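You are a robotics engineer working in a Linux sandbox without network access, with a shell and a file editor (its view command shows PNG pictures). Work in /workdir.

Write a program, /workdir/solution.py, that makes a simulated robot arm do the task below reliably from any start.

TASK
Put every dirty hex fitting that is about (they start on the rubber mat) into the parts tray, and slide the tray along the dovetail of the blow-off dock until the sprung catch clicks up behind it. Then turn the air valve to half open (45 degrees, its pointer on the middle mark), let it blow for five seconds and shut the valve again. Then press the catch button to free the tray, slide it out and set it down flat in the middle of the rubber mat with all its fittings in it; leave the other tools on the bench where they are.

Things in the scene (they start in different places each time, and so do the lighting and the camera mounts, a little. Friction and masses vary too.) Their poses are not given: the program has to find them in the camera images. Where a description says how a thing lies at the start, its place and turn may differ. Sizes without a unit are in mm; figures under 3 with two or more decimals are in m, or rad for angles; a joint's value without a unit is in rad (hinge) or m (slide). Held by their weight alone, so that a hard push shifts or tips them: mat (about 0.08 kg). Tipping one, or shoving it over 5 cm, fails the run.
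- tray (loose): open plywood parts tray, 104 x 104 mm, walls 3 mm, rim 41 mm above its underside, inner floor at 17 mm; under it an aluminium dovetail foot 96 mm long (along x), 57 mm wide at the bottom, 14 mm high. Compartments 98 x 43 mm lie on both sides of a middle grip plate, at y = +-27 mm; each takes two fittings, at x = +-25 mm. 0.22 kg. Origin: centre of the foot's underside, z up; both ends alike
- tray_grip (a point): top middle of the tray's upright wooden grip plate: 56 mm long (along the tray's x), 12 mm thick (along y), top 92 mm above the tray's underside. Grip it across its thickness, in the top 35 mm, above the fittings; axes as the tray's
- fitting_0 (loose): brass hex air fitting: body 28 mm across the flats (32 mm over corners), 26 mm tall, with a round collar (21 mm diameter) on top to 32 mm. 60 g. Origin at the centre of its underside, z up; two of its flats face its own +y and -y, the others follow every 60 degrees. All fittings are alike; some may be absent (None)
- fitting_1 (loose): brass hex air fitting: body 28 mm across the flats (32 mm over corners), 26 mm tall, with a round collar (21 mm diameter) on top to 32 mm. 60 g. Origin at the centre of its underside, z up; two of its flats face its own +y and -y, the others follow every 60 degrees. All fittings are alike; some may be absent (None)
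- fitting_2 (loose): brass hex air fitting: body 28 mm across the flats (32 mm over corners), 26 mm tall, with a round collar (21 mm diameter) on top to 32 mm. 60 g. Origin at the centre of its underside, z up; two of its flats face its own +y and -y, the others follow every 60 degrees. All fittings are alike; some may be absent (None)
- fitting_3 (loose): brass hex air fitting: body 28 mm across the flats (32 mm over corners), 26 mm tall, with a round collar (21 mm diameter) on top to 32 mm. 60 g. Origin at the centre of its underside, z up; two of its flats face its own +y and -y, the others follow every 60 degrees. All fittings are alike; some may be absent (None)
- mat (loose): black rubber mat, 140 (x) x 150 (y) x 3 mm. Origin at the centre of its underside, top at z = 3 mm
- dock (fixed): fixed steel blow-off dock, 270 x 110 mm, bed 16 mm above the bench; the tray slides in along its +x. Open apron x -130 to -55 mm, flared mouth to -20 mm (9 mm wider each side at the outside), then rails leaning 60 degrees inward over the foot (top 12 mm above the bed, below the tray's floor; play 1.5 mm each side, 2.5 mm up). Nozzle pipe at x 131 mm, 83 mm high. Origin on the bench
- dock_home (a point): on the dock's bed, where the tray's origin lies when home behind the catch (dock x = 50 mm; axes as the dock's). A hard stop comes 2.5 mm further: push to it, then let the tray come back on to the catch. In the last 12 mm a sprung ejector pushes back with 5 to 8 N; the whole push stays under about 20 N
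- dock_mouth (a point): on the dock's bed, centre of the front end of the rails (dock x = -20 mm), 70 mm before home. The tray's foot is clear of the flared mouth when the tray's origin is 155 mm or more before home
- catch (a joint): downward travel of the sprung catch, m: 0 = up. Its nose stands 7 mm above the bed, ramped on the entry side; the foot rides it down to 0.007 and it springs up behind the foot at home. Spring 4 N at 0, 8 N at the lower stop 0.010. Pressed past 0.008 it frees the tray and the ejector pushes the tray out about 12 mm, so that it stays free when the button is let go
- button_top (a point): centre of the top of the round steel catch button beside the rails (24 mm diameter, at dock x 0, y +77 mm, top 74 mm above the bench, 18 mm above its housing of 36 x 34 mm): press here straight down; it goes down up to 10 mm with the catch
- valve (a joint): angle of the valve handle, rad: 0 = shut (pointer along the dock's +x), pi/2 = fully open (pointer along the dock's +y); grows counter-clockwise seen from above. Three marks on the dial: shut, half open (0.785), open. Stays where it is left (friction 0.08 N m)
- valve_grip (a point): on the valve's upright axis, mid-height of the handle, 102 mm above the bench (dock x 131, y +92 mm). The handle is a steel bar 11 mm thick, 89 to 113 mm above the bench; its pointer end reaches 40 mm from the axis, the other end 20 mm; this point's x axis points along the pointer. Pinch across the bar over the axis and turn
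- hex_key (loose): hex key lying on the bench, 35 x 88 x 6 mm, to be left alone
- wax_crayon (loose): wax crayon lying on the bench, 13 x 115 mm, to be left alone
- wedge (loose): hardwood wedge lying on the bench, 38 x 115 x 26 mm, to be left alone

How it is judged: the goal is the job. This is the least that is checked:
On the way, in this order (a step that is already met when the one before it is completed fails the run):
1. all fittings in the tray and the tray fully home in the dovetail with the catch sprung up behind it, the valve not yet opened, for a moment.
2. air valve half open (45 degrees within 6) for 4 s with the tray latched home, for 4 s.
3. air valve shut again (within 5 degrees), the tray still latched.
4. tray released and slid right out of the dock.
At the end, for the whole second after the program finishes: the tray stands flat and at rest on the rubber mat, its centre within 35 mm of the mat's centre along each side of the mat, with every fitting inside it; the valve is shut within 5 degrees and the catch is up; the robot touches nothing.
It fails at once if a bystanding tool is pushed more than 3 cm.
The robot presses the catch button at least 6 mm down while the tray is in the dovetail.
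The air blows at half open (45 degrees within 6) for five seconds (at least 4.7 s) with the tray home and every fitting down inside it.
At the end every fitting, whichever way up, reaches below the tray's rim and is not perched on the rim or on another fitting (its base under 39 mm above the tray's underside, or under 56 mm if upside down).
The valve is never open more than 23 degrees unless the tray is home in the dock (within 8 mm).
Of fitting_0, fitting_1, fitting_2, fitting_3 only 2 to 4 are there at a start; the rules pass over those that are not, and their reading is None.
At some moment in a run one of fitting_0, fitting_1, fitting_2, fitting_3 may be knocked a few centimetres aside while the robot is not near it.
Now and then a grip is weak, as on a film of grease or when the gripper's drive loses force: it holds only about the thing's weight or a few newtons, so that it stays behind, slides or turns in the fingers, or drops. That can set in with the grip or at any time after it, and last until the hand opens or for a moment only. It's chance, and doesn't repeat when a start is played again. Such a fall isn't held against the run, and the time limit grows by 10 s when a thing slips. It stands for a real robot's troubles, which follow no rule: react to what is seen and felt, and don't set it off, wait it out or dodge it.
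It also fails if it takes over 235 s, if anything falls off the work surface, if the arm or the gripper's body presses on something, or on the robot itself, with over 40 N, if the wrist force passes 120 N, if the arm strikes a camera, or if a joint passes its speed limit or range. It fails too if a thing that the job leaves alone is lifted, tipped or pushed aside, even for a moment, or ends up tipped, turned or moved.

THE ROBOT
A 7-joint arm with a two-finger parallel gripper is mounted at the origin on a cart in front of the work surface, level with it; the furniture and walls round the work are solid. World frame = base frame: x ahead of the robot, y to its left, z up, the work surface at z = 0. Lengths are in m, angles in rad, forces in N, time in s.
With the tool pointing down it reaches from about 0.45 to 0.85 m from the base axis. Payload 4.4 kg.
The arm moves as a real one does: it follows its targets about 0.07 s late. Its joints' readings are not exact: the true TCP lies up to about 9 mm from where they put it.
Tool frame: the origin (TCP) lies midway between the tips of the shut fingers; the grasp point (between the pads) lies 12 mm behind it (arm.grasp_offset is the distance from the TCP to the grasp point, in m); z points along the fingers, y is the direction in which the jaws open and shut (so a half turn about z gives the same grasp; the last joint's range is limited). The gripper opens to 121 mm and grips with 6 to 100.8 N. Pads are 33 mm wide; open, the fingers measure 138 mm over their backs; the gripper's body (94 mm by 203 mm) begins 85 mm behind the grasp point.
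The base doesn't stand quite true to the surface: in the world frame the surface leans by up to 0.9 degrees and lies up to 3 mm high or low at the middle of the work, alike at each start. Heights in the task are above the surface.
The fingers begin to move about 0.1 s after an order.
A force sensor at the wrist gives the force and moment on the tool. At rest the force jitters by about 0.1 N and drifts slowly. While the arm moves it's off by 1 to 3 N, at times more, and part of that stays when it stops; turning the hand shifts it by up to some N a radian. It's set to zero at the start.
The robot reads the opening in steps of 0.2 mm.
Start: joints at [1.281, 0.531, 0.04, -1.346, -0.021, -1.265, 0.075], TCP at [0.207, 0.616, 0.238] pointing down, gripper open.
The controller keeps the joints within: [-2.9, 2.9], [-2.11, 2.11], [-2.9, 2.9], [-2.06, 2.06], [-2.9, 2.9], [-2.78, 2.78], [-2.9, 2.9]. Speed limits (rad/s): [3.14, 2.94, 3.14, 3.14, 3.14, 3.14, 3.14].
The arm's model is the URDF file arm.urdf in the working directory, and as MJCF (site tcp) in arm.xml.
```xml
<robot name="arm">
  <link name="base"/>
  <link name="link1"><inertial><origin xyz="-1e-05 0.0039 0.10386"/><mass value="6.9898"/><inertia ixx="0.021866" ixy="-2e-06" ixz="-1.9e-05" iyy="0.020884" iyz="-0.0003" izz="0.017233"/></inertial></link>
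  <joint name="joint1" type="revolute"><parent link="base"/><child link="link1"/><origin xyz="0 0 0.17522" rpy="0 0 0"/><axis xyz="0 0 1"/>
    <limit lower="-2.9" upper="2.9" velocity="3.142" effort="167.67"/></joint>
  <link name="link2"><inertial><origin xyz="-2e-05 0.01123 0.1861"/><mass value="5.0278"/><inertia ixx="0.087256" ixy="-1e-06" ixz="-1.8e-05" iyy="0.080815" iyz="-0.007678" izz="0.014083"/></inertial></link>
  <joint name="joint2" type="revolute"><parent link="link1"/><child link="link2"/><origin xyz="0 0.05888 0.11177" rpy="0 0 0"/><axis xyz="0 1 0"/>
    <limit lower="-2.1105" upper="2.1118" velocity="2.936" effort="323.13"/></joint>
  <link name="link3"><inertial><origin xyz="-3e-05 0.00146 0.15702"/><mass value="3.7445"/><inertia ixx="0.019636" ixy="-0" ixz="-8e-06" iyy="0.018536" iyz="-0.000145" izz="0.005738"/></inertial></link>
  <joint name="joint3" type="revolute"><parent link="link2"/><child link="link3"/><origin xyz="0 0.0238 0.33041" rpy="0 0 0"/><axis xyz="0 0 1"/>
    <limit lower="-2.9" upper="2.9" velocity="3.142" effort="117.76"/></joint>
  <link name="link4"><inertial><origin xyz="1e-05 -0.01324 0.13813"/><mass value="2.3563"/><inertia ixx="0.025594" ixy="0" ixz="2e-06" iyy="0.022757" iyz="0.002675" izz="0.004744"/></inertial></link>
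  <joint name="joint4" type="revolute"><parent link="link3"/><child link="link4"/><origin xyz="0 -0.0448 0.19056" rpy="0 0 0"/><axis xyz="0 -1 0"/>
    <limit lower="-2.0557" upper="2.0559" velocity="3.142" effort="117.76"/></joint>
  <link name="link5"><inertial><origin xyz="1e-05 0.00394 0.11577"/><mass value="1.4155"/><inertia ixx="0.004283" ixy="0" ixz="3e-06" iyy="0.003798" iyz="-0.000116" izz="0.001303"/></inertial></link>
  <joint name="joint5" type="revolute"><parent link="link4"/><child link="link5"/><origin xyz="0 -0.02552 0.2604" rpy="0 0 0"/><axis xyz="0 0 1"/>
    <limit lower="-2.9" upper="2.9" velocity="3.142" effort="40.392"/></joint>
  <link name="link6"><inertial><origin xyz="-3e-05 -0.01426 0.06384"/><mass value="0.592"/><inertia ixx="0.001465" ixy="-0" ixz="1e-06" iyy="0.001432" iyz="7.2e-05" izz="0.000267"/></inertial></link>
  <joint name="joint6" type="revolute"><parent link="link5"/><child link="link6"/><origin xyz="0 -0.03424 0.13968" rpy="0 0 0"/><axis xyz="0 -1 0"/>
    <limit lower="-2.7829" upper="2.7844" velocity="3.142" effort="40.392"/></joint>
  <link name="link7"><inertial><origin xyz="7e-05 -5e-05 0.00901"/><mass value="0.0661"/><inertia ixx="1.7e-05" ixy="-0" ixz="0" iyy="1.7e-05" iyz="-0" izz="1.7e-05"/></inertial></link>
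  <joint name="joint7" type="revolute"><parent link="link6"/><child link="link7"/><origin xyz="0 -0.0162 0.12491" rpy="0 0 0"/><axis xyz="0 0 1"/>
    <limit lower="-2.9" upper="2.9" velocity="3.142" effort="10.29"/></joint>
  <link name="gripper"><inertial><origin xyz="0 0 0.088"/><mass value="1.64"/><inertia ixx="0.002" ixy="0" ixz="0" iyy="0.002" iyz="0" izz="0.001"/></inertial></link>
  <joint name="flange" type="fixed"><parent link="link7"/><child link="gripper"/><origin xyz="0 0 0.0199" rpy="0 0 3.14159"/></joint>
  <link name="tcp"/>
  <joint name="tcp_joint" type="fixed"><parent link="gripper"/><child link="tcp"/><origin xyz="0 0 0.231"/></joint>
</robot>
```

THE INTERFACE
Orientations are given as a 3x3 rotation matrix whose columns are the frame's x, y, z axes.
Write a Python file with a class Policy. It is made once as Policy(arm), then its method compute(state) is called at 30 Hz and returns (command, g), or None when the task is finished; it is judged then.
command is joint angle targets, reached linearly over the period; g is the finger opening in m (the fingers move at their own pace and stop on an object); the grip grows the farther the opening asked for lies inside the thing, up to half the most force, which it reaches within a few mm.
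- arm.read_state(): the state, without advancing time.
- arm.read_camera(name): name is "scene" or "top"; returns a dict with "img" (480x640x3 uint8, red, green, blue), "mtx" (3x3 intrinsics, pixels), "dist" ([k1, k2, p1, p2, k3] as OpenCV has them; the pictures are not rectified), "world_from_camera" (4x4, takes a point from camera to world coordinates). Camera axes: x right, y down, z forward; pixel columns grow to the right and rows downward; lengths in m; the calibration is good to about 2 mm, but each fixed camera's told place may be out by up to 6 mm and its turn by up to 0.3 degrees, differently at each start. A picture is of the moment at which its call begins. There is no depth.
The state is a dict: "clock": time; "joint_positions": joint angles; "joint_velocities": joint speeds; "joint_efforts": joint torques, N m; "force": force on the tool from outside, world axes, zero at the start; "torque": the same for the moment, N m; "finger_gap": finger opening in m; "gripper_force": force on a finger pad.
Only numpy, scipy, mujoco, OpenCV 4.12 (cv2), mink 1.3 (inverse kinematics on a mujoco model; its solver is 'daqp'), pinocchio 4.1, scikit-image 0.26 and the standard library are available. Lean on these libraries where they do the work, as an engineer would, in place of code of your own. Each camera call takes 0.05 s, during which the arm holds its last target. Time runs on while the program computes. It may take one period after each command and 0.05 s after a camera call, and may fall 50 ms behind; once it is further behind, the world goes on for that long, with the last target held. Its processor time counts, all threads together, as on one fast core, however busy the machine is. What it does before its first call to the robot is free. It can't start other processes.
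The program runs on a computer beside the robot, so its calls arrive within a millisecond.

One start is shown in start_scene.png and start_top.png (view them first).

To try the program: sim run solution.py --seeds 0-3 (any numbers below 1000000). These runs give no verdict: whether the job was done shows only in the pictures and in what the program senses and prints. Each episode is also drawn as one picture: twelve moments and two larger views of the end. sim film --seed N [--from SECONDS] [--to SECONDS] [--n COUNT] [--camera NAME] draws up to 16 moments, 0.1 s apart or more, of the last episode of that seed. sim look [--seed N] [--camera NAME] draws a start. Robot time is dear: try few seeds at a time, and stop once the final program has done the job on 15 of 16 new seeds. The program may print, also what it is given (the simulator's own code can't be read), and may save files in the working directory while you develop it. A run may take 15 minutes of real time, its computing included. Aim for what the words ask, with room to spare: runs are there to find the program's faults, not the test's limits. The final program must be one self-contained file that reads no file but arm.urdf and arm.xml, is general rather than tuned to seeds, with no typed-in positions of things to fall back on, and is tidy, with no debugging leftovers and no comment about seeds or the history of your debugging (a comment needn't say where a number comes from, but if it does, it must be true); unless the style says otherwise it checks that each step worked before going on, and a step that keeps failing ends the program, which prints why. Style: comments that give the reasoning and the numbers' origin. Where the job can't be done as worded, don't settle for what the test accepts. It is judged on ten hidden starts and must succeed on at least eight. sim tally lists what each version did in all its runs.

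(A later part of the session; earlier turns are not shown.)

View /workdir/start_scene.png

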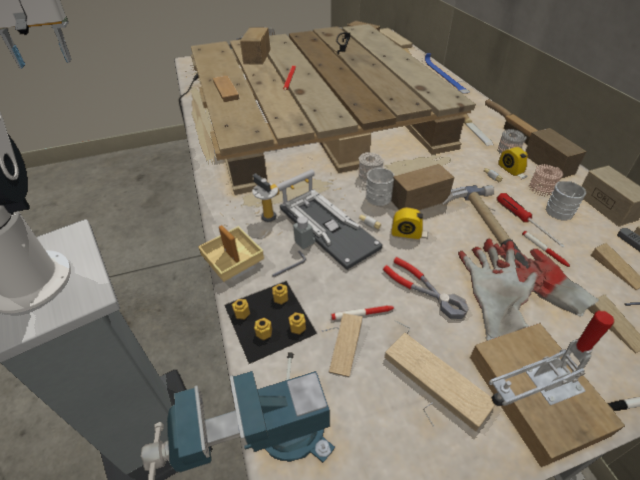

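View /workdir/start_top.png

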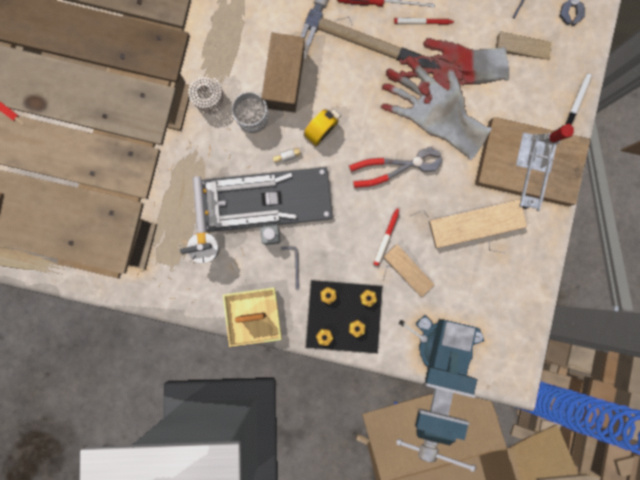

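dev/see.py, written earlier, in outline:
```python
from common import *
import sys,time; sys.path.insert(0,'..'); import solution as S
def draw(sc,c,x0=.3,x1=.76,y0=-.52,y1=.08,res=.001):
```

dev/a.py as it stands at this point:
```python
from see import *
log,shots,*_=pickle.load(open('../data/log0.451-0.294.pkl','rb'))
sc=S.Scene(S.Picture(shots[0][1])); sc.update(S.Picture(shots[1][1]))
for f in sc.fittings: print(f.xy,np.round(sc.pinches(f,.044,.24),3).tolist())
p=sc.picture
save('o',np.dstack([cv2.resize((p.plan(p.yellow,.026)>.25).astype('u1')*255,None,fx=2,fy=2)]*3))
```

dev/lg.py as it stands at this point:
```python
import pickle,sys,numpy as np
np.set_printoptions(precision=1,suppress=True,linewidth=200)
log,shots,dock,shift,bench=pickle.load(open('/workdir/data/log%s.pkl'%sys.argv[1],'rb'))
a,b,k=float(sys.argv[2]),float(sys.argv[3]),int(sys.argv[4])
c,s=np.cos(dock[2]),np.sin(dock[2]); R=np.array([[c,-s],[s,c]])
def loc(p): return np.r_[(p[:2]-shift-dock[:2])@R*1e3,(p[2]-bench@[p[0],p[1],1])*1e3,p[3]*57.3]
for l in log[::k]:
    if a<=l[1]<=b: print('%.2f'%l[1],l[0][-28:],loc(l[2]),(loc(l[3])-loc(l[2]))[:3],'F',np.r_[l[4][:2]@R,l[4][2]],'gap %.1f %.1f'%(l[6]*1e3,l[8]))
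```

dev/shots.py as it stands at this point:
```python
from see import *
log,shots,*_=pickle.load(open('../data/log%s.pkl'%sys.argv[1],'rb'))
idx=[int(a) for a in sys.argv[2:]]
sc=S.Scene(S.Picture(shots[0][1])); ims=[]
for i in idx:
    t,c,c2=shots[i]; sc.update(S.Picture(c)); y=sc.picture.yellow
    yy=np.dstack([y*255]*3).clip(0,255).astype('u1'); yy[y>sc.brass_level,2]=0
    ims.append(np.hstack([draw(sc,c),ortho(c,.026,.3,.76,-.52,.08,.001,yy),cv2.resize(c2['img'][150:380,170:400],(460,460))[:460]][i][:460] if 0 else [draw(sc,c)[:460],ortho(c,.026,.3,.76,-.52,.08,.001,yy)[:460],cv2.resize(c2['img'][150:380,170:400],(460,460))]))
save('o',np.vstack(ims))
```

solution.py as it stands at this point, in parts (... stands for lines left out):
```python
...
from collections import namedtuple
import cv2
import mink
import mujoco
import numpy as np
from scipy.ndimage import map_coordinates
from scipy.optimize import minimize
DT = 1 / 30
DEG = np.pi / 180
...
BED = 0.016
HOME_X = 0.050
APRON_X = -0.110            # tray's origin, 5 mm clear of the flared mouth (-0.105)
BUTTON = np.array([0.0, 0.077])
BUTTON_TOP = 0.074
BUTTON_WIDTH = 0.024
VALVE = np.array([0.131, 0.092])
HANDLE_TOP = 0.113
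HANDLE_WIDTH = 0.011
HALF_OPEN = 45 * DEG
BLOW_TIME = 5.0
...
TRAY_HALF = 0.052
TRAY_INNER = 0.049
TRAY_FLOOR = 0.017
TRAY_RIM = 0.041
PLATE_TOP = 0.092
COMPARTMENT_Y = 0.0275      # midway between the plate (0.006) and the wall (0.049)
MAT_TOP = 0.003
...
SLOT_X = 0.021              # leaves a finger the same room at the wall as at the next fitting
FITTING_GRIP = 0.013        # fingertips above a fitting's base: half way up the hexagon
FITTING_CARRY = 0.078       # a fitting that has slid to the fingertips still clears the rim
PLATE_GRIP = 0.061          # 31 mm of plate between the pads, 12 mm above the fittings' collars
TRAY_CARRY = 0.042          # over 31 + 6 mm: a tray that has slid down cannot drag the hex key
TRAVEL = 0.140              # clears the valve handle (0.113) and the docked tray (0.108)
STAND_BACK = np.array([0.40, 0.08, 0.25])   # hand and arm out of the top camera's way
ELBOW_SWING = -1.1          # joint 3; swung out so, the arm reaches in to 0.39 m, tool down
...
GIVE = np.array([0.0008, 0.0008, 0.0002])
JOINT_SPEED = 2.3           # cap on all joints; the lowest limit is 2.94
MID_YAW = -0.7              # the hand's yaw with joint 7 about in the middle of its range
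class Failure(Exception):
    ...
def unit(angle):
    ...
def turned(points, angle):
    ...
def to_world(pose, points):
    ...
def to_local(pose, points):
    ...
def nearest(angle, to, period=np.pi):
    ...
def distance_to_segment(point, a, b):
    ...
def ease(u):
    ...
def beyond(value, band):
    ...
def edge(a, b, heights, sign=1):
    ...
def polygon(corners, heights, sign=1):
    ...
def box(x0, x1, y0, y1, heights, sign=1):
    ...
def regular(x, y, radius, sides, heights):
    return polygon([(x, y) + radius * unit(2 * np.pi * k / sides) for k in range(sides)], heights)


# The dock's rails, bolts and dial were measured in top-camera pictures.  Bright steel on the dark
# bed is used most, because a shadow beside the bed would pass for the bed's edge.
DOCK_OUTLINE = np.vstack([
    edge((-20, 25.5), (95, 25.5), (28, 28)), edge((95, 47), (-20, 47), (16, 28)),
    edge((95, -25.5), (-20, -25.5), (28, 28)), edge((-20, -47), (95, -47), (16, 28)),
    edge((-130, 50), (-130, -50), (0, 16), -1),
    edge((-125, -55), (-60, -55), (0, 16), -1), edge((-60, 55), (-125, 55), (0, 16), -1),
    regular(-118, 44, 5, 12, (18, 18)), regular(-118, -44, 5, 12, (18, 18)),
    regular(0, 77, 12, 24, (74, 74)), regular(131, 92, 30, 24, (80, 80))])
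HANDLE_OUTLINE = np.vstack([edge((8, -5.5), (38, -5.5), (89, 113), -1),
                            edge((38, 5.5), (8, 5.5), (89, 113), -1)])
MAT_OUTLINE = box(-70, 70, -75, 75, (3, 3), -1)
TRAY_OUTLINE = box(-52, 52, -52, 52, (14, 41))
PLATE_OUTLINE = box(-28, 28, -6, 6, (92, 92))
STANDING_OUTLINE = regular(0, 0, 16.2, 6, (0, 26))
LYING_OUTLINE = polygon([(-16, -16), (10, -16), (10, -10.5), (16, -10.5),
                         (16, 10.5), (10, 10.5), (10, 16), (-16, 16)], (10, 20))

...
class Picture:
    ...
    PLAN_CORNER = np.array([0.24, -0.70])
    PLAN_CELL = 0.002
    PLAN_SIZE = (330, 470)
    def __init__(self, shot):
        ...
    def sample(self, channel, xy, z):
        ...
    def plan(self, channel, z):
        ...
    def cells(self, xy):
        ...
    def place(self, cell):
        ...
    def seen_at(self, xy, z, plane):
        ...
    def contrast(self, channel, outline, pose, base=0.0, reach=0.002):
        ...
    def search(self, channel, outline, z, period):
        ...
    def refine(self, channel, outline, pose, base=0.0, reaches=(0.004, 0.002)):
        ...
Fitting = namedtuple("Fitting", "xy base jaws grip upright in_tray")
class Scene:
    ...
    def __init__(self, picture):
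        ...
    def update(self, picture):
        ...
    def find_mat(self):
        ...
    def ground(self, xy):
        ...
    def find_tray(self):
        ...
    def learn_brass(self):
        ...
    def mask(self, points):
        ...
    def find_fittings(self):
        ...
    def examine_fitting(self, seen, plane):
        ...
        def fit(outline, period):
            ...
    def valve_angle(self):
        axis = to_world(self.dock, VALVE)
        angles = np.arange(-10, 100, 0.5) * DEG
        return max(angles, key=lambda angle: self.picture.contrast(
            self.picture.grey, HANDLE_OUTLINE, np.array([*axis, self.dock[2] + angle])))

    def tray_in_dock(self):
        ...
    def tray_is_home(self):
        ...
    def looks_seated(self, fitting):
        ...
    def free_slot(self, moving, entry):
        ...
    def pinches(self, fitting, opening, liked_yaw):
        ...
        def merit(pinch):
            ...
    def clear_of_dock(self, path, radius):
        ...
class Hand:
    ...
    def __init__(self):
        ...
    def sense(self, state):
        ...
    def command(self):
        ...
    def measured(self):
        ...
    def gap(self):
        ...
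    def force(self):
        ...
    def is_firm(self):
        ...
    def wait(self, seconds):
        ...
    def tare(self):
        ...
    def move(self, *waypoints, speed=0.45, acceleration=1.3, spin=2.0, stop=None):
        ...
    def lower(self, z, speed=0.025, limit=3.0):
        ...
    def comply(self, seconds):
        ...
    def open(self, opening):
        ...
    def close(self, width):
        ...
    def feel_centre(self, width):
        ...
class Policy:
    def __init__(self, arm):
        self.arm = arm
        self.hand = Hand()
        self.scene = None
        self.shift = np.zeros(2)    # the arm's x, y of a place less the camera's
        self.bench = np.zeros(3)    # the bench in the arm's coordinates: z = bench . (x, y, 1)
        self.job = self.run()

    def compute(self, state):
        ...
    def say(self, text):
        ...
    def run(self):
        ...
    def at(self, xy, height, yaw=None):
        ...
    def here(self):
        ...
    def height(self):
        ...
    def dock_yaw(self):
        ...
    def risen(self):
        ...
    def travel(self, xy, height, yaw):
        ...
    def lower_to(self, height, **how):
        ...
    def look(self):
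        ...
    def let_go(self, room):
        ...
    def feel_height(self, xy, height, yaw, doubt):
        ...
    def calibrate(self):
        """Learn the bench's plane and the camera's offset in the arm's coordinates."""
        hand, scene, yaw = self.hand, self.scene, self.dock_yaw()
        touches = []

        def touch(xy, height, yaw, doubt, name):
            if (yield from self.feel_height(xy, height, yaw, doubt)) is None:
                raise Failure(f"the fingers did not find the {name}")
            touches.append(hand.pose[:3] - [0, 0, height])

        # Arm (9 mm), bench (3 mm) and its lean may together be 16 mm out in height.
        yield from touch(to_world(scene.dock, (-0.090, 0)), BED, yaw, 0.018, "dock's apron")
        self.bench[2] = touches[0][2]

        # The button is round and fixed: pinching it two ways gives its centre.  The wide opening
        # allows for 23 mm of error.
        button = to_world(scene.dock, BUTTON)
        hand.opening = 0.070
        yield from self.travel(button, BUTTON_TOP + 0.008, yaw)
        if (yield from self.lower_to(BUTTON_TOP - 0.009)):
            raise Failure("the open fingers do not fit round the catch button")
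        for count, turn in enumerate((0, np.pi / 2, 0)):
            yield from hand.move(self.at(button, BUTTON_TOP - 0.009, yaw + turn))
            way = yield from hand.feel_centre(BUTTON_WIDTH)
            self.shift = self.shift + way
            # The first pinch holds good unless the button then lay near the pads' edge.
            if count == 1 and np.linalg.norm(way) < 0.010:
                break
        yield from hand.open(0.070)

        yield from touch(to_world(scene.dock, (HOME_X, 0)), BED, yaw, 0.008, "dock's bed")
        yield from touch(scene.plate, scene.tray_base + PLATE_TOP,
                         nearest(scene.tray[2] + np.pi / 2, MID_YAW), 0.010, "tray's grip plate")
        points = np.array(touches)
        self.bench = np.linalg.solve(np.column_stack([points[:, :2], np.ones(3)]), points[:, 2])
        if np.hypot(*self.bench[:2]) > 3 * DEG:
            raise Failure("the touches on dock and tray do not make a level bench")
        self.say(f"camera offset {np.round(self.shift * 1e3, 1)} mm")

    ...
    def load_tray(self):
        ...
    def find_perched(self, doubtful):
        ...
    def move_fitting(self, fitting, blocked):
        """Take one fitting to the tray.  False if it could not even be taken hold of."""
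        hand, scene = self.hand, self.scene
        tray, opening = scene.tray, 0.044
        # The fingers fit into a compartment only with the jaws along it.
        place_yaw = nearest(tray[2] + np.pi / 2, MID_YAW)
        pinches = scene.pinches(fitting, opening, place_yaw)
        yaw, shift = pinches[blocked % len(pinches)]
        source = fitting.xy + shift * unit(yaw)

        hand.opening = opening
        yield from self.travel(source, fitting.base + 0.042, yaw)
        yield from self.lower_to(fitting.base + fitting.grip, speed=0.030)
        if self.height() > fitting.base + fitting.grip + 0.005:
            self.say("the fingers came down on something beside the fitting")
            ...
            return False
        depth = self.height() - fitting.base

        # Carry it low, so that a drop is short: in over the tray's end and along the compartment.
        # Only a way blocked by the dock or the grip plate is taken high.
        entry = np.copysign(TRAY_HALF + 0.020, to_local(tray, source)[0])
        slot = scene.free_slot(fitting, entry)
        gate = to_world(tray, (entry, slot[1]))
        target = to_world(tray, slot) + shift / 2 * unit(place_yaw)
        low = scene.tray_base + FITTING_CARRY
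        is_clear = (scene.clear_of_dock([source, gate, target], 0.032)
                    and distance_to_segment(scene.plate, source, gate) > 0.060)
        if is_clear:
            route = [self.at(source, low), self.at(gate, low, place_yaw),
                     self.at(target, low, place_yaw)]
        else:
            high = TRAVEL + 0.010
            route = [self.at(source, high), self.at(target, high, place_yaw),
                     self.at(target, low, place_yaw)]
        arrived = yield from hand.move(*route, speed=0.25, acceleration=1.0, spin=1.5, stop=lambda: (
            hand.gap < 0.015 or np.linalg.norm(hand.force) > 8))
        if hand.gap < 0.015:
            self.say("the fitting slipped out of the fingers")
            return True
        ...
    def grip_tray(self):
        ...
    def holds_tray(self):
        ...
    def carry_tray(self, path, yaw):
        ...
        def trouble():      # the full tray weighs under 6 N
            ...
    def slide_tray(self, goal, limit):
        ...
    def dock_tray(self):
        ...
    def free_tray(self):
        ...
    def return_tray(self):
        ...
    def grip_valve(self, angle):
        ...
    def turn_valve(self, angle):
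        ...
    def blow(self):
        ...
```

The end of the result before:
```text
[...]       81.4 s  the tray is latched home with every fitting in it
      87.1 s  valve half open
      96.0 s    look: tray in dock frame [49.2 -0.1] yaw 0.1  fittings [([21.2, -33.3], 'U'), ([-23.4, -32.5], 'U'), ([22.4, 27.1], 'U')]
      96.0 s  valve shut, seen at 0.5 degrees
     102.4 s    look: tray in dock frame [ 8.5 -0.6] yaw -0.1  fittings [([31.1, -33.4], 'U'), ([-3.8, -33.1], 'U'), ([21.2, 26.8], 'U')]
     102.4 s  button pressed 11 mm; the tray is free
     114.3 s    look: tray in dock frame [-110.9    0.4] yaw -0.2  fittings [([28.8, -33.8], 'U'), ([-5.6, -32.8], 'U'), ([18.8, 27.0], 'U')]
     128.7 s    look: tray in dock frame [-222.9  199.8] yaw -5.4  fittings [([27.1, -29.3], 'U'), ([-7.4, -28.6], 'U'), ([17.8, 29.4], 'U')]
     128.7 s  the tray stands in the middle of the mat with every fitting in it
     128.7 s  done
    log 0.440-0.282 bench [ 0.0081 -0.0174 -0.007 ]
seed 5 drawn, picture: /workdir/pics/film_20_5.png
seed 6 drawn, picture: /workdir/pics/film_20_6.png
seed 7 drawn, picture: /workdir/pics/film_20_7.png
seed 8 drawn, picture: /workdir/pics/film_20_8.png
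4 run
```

```bash
cd /workdir/dev; cat > a.py <<'E'
from see import *
ims=[]
for k,idx in (('0.449-0.307',(0,5,6,8)),('0.466-0.278',(0,5,6,8)),('0.442-0.288',(0,4,5,6))):
    log,shots,*_=pickle.load(open('../data/log%s.pkl'%k,'rb'))
    sc=S.Scene(S.Picture(shots[0][1])); row=[]
    for i in idx:
        c=shots[i][1]; sc.picture=p=S.Picture(c); ang=sc.valve_angle()
        X,Y=np.meshgrid(np.arange(85,185,.25),np.arange(135,50,-.25)); xy=S.to_world(sc.dock,np.dstack([X,Y])/1e3)
        uv=proj(c,np.dstack([xy,0*X+.113])).astype('f4'); im=cv2.remap(c['img'],uv[...,0],uv[...,1],cv2.INTER_CUBIC)
        for x in range(111,172,5):
            for y in (86.5,97.5): cv2.circle(im,(int((x-85)*4),int((135-y)*4)),1,(255,0,0),-1)
        cv2.putText(im,'%.1f'%(ang/S.DEG),(10,30),0,1,(0,0,255),2); row.append(im)
    ims.append(np.hstack(row))
save('o',np.vstack(ims))
E
python3 a.py; python3 lg.py 0.466-0.278 90.5 94 6
```

View /workdir/pics/o.png

```text
90.51 blow/comply [131.2  91.4  95.9 -48.8] [0.  0.2 0. ] F [-0.8  0.3  1.4] gap 10.9 50.3
90.71 blow/comply [131.2  91.4  95.9 -48.8] [0.  0.2 0. ] F [-0.8  0.2  1.5] gap 10.9 50.3
90.91 blow/comply [131.2  91.4  95.9 -48.8] [0.  0.1 0. ] F [-0.7  0.3  1.4] gap 10.9 50.3
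91.11 blow/turn_valve/comply [131.2  91.4  95.9 -48.8] [0.  0.1 0. ] F [-0.8  0.2  1.4] gap 10.9 50.3
91.31 blow/turn_valve/comply [131.2  91.4  95.9 -50.2] [0.  0.2 0. ] F [-1.1  0.3  1.3] gap 10.9 50.3
91.51 blow/turn_valve/comply [131.2  91.5  95.9 -55.9] [-0.   0.1 -0. ] F [-1.2  2.9  3.6] gap 10.9 50.3
91.71 blow/turn_valve/comply [131.1  91.9  96.  -65.6] [-0.1 -0.1 -0.1] F [-0.8  4.3  2.8] gap 10.9 50.3
91.91 blow/turn_valve/comply [131.1  92.2  96.1 -77. ] [-0.2 -0.1 -0.2] F [-1.1  2.7  3.1] gap 10.9 50.3
92.11 blow/turn_valve/comply [131.1  92.4  96.1 -86.8] [-0.3 -0.1 -0.2] F [-1.6  2.9  2.5] gap 10.9 50.3
92.31 blow/turn_valve/comply [131.1  92.6  96.1 -92.4] [-0.3 -0.1 -0.2] F [-1.1  2.4  2.2] gap 10.9 50.3
92.51 blow/turn_valve/comply [131.1  92.7  96.2 -93.8] [-0.3 -0.1 -0.3] F [-0.1  2.   1.7] gap 10.9 50.3
92.71 blow/turn_valve/comply [131.1  92.8  96.2 -93.8] [-0.2 -0.2 -0.3] F [-1.5  1.8  0. ] gap 10.9 50.4
92.91 blow/let_go/open [131.1  92.8  96.2 -93.8] [-0.1 -0.2 -0.2] F [-0.1 -0.6  0.1] gap 12.8 0.0
93.11 blow/let_go/wait [131.1  92.8  96.2 -93.8] [ 0.2 -0.2 -0.1] F [-0.1  0.2 -0.1] gap 31.2 0.0
93.31 blow/let_go/move [131.1  92.8  99.  -93.8] [ 0.2 -0.2 -3. ] F [ 0.  -0.  -0.6] gap 31.9 0.0
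93.51 blow/let_go/move [131.1  92.8 124.8 -93.8] [ -0.5   0.8 -14. ] F [-0.3 -0.1 -0.6] gap 31.9 0.0
93.71 blow/look/look/move [131.1  92.8 131.3 -93.8] [ 0.8 -1.2  2.2] F [0.2 0.1 1.4] gap 31.9 0.0
93.91 blow/look/look/move [131.1  92.8 139.3 -93.8] [-0.1  0.6 -5.1] F [-0.2  0.2 -1.2] gap 31.9 0.0
```

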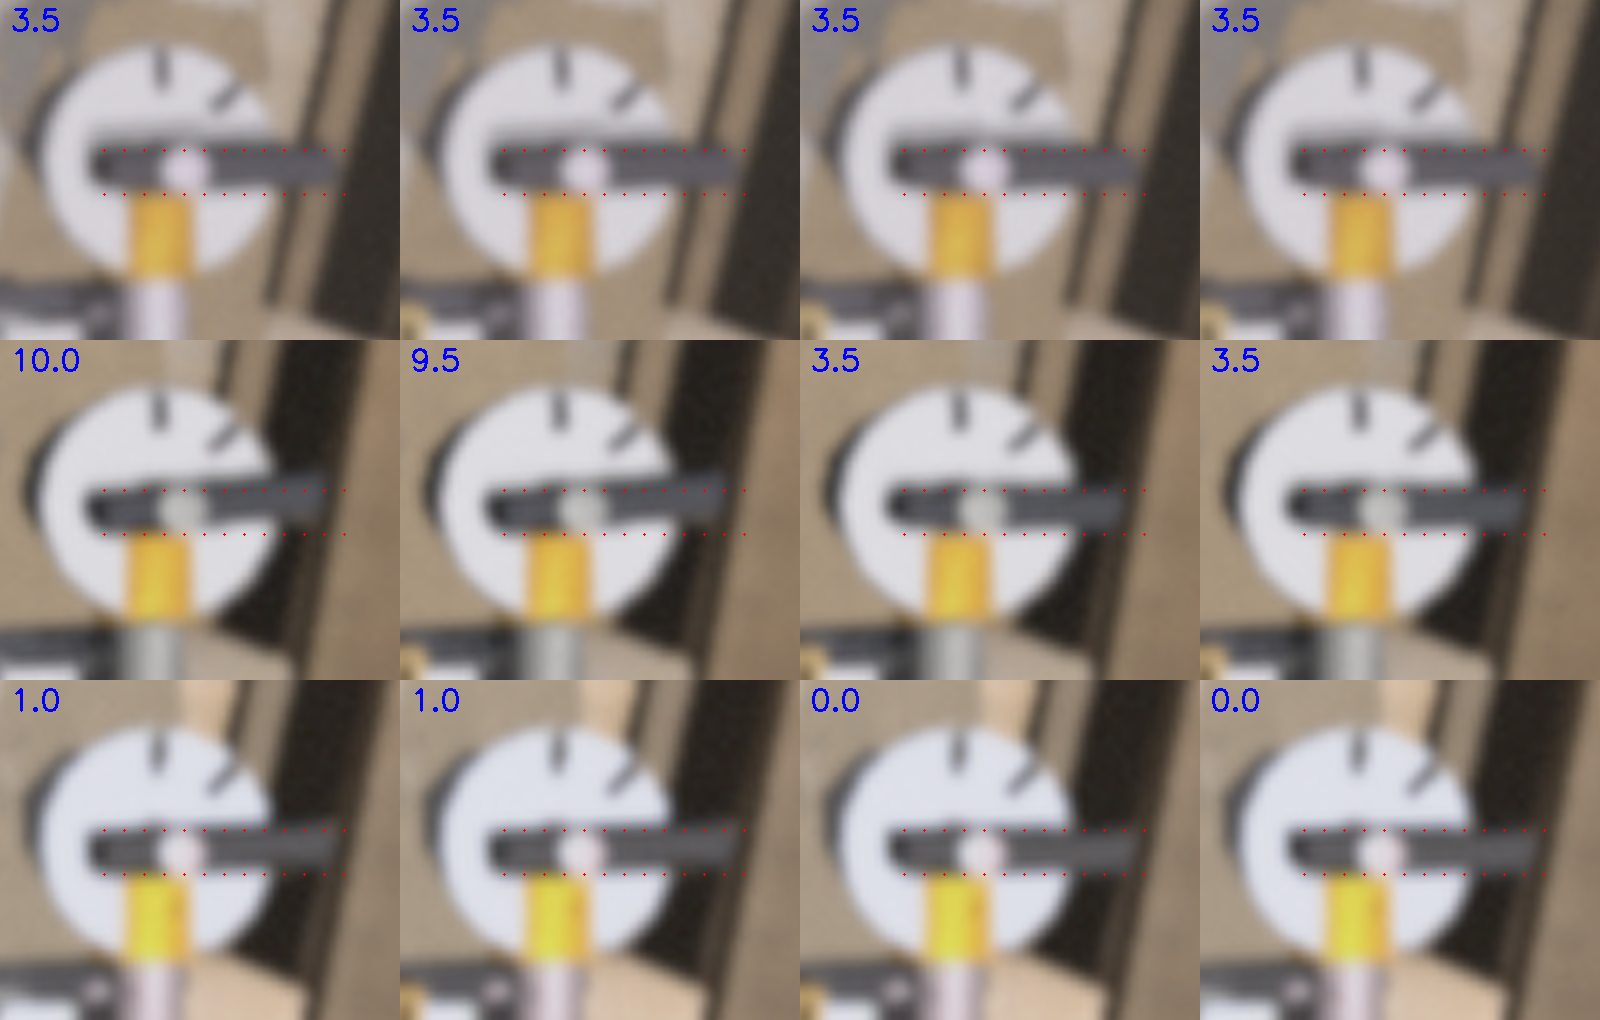

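```bash
cd /workdir; python3 - <<'E'
s=open('solution.py').read()
def rep(a,b):
    global s
    assert s.count(a)==1,(s.count(a),a); s=s.replace(a,b)
rep('''HANDLE_OUTLINE = np.vstack([edge((8, -5.5), (38, -5.5), (89, 113), -1),
                            edge((38, 5.5), (8, 5.5), (89, 113), -1)])
''','''# Only those parts of the dark handle that lie over the white dial, either side of its bright hub.
HANDLE_OUTLINE = np.vstack([side for a, b in ((-19, -7), (8, 23)) for side in (
    edge((a, -5.5), (b, -5.5), (89, 113), -1), edge((b, 5.5), (a, 5.5), (89, 113), -1))])
''')
rep('''        axis = to_world(self.dock, VALVE)
        angles = np.arange(-10, 100, 0.5) * DEG
        return max(angles, key=lambda angle: self.picture.contrast(
            self.picture.grey, HANDLE_OUTLINE, np.array([*axis, self.dock[2] + angle])))
''','''        # The bar may also shift sideways, or an error of 1 mm in the axis would pass for 3 degrees.
        axis = to_world(self.dock, VALVE)
        poses = [np.array([*(axis + side * unit(yaw + np.pi / 2)), yaw])
                 for yaw in self.dock[2] + np.arange(-10, 100, 0.5) * DEG
                 for side in np.linspace(-0.002, 0.002, 9)]
        best = max(poses, key=lambda p: self.picture.contrast(self.picture.grey, HANDLE_OUTLINE, p))
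        return best[2] - self.dock[2]
''')
rep('''        self.say(f"camera offset {np.round(self.shift * 1e3, 1)} mm")
''','''
        # The offset differs by some mm out at the tray.  A pinch brings the plate to the fingers'
        # middle, and where the camera then sees the tray shows the difference across it.
        for _ in range(3):
            if (yield from self.grip_tray()):
                break
        else:
            raise Failure("the fingers cannot grip the tray")
        pinched, across = self.here(), unit(hand.pose[3] + np.pi / 2)
        yield from self.let_go(0.008)
        yield from self.look()
        error = (pinched - scene.tray[:2]) @ across
        if abs(error) > 0.012:
            raise Failure("camera and arm disagree about where the tray is")
        self.loading_shift = error * across
        self.say(f"camera offset {np.round(self.shift * 1e3, 1)} mm at the dock, "
                 f"{np.round((self.shift + self.loading_shift) * 1e3, 1)} mm at the tray")
''')
rep('''        self.job = self.run()
''','''        self.loading_shift = np.zeros(2)    # what to add to the shift around the tray and the mat
        self.job = self.run()
''')
rep("source = fitting.xy + shift * unit(yaw)","source = fitting.xy + shift * unit(yaw) + self.loading_shift")
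rep('''        gate = to_world(tray, (entry, slot[1]))
        target = to_world(tray, slot) + shift / 2 * unit(place_yaw)
''','''        wide = slot[1] + np.copysign(0.003, slot[1])      # 8 mm between fingers and grip plate
        gate, above, target = (to_world(tray, [(entry, wide), (slot[0], wide), slot])
                               + shift / 2 * unit(place_yaw) + self.loading_shift)
''')
rep('''        if is_clear:
            route = [self.at(source, low), self.at(gate, low, place_yaw),
                     self.at(target, low, place_yaw)]
        else:
            high = TRAVEL + 0.010
            route = [self.at(source, high), self.at(target, high, place_yaw),
                     self.at(target, low, place_yaw)]
''','''        if is_clear:
            route = [self.at(source, low), self.at(gate, low, place_yaw)]
        else:
            route = [self.at(source, TRAVEL + 0.010), self.at(above, TRAVEL + 0.010, place_yaw)]
        route.append(self.at(above, low, place_yaw))
''')
rep("scene.clear_of_dock([source, gate, target], 0.032)","scene.clear_of_dock([source, gate, above], 0.032)")
open('solution.py','w').write(s)
E
cd dev; cat > a.py <<'E'
from see import *
for f in sorted(glob.glob('../data/log*.pkl')):
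    log,shots,*_=pickle.load(open(f,'rb'))
    sc=S.Scene(S.Picture(shots[0][1])); row=[]
    for sh in shots[:10]:
        sc.picture=S.Picture(sh[1]); t=time.time(); row.append(round(sc.valve_angle()/S.DEG,1))
    print(f[-16:],np.array(row),time.time()-t)
for s in range(12): print(s,round(S.Scene(S.Picture(load(s)['top'][0])).valve_angle()/S.DEG,1),end='; ')
E
python3 a.py
```

```text
g0.440-0.282.pkl [2.  2.  2.  2.  2.  2.  0.5 1.  0.5 1. ] 0.31595516204833984
g0.442-0.288.pkl [2.5 2.5 2.5 2.5 2.5 2.  2.  2.  2. ] 0.21077346801757812
g0.449-0.307.pkl [1.  1.  1.  1.  1.  1.  0.5 0.5 0.5] 0.2562594413757324
g0.451-0.294.pkl [2. 2. 2. 2. 2. 1. 1. 1. 1.] 0.20208239555358887
g0.465-0.276.pkl [6. 6. 6. 6. 6. 6. 6. 6. 6. 6.] 0.25286054611206055
g0.465-0.287.pkl [ 2.5  2.5  3.   2.5  3.   2.5 -0.5 -0.5 -0.5 -0.5] 0.2462158203125
g0.466-0.278.pkl [6.5 6.5 6.5 6.5 6.5 6.5 0.  0.  0. ] 0.27512097358703613
0 6.0; 1 2.5; 2 2.0; 3 7.0; 4 7.5; 5 2.5; 6 1.0; 7 6.5; 8 2.0; 9 9.0; 10 4.0; 11 6.5;
```

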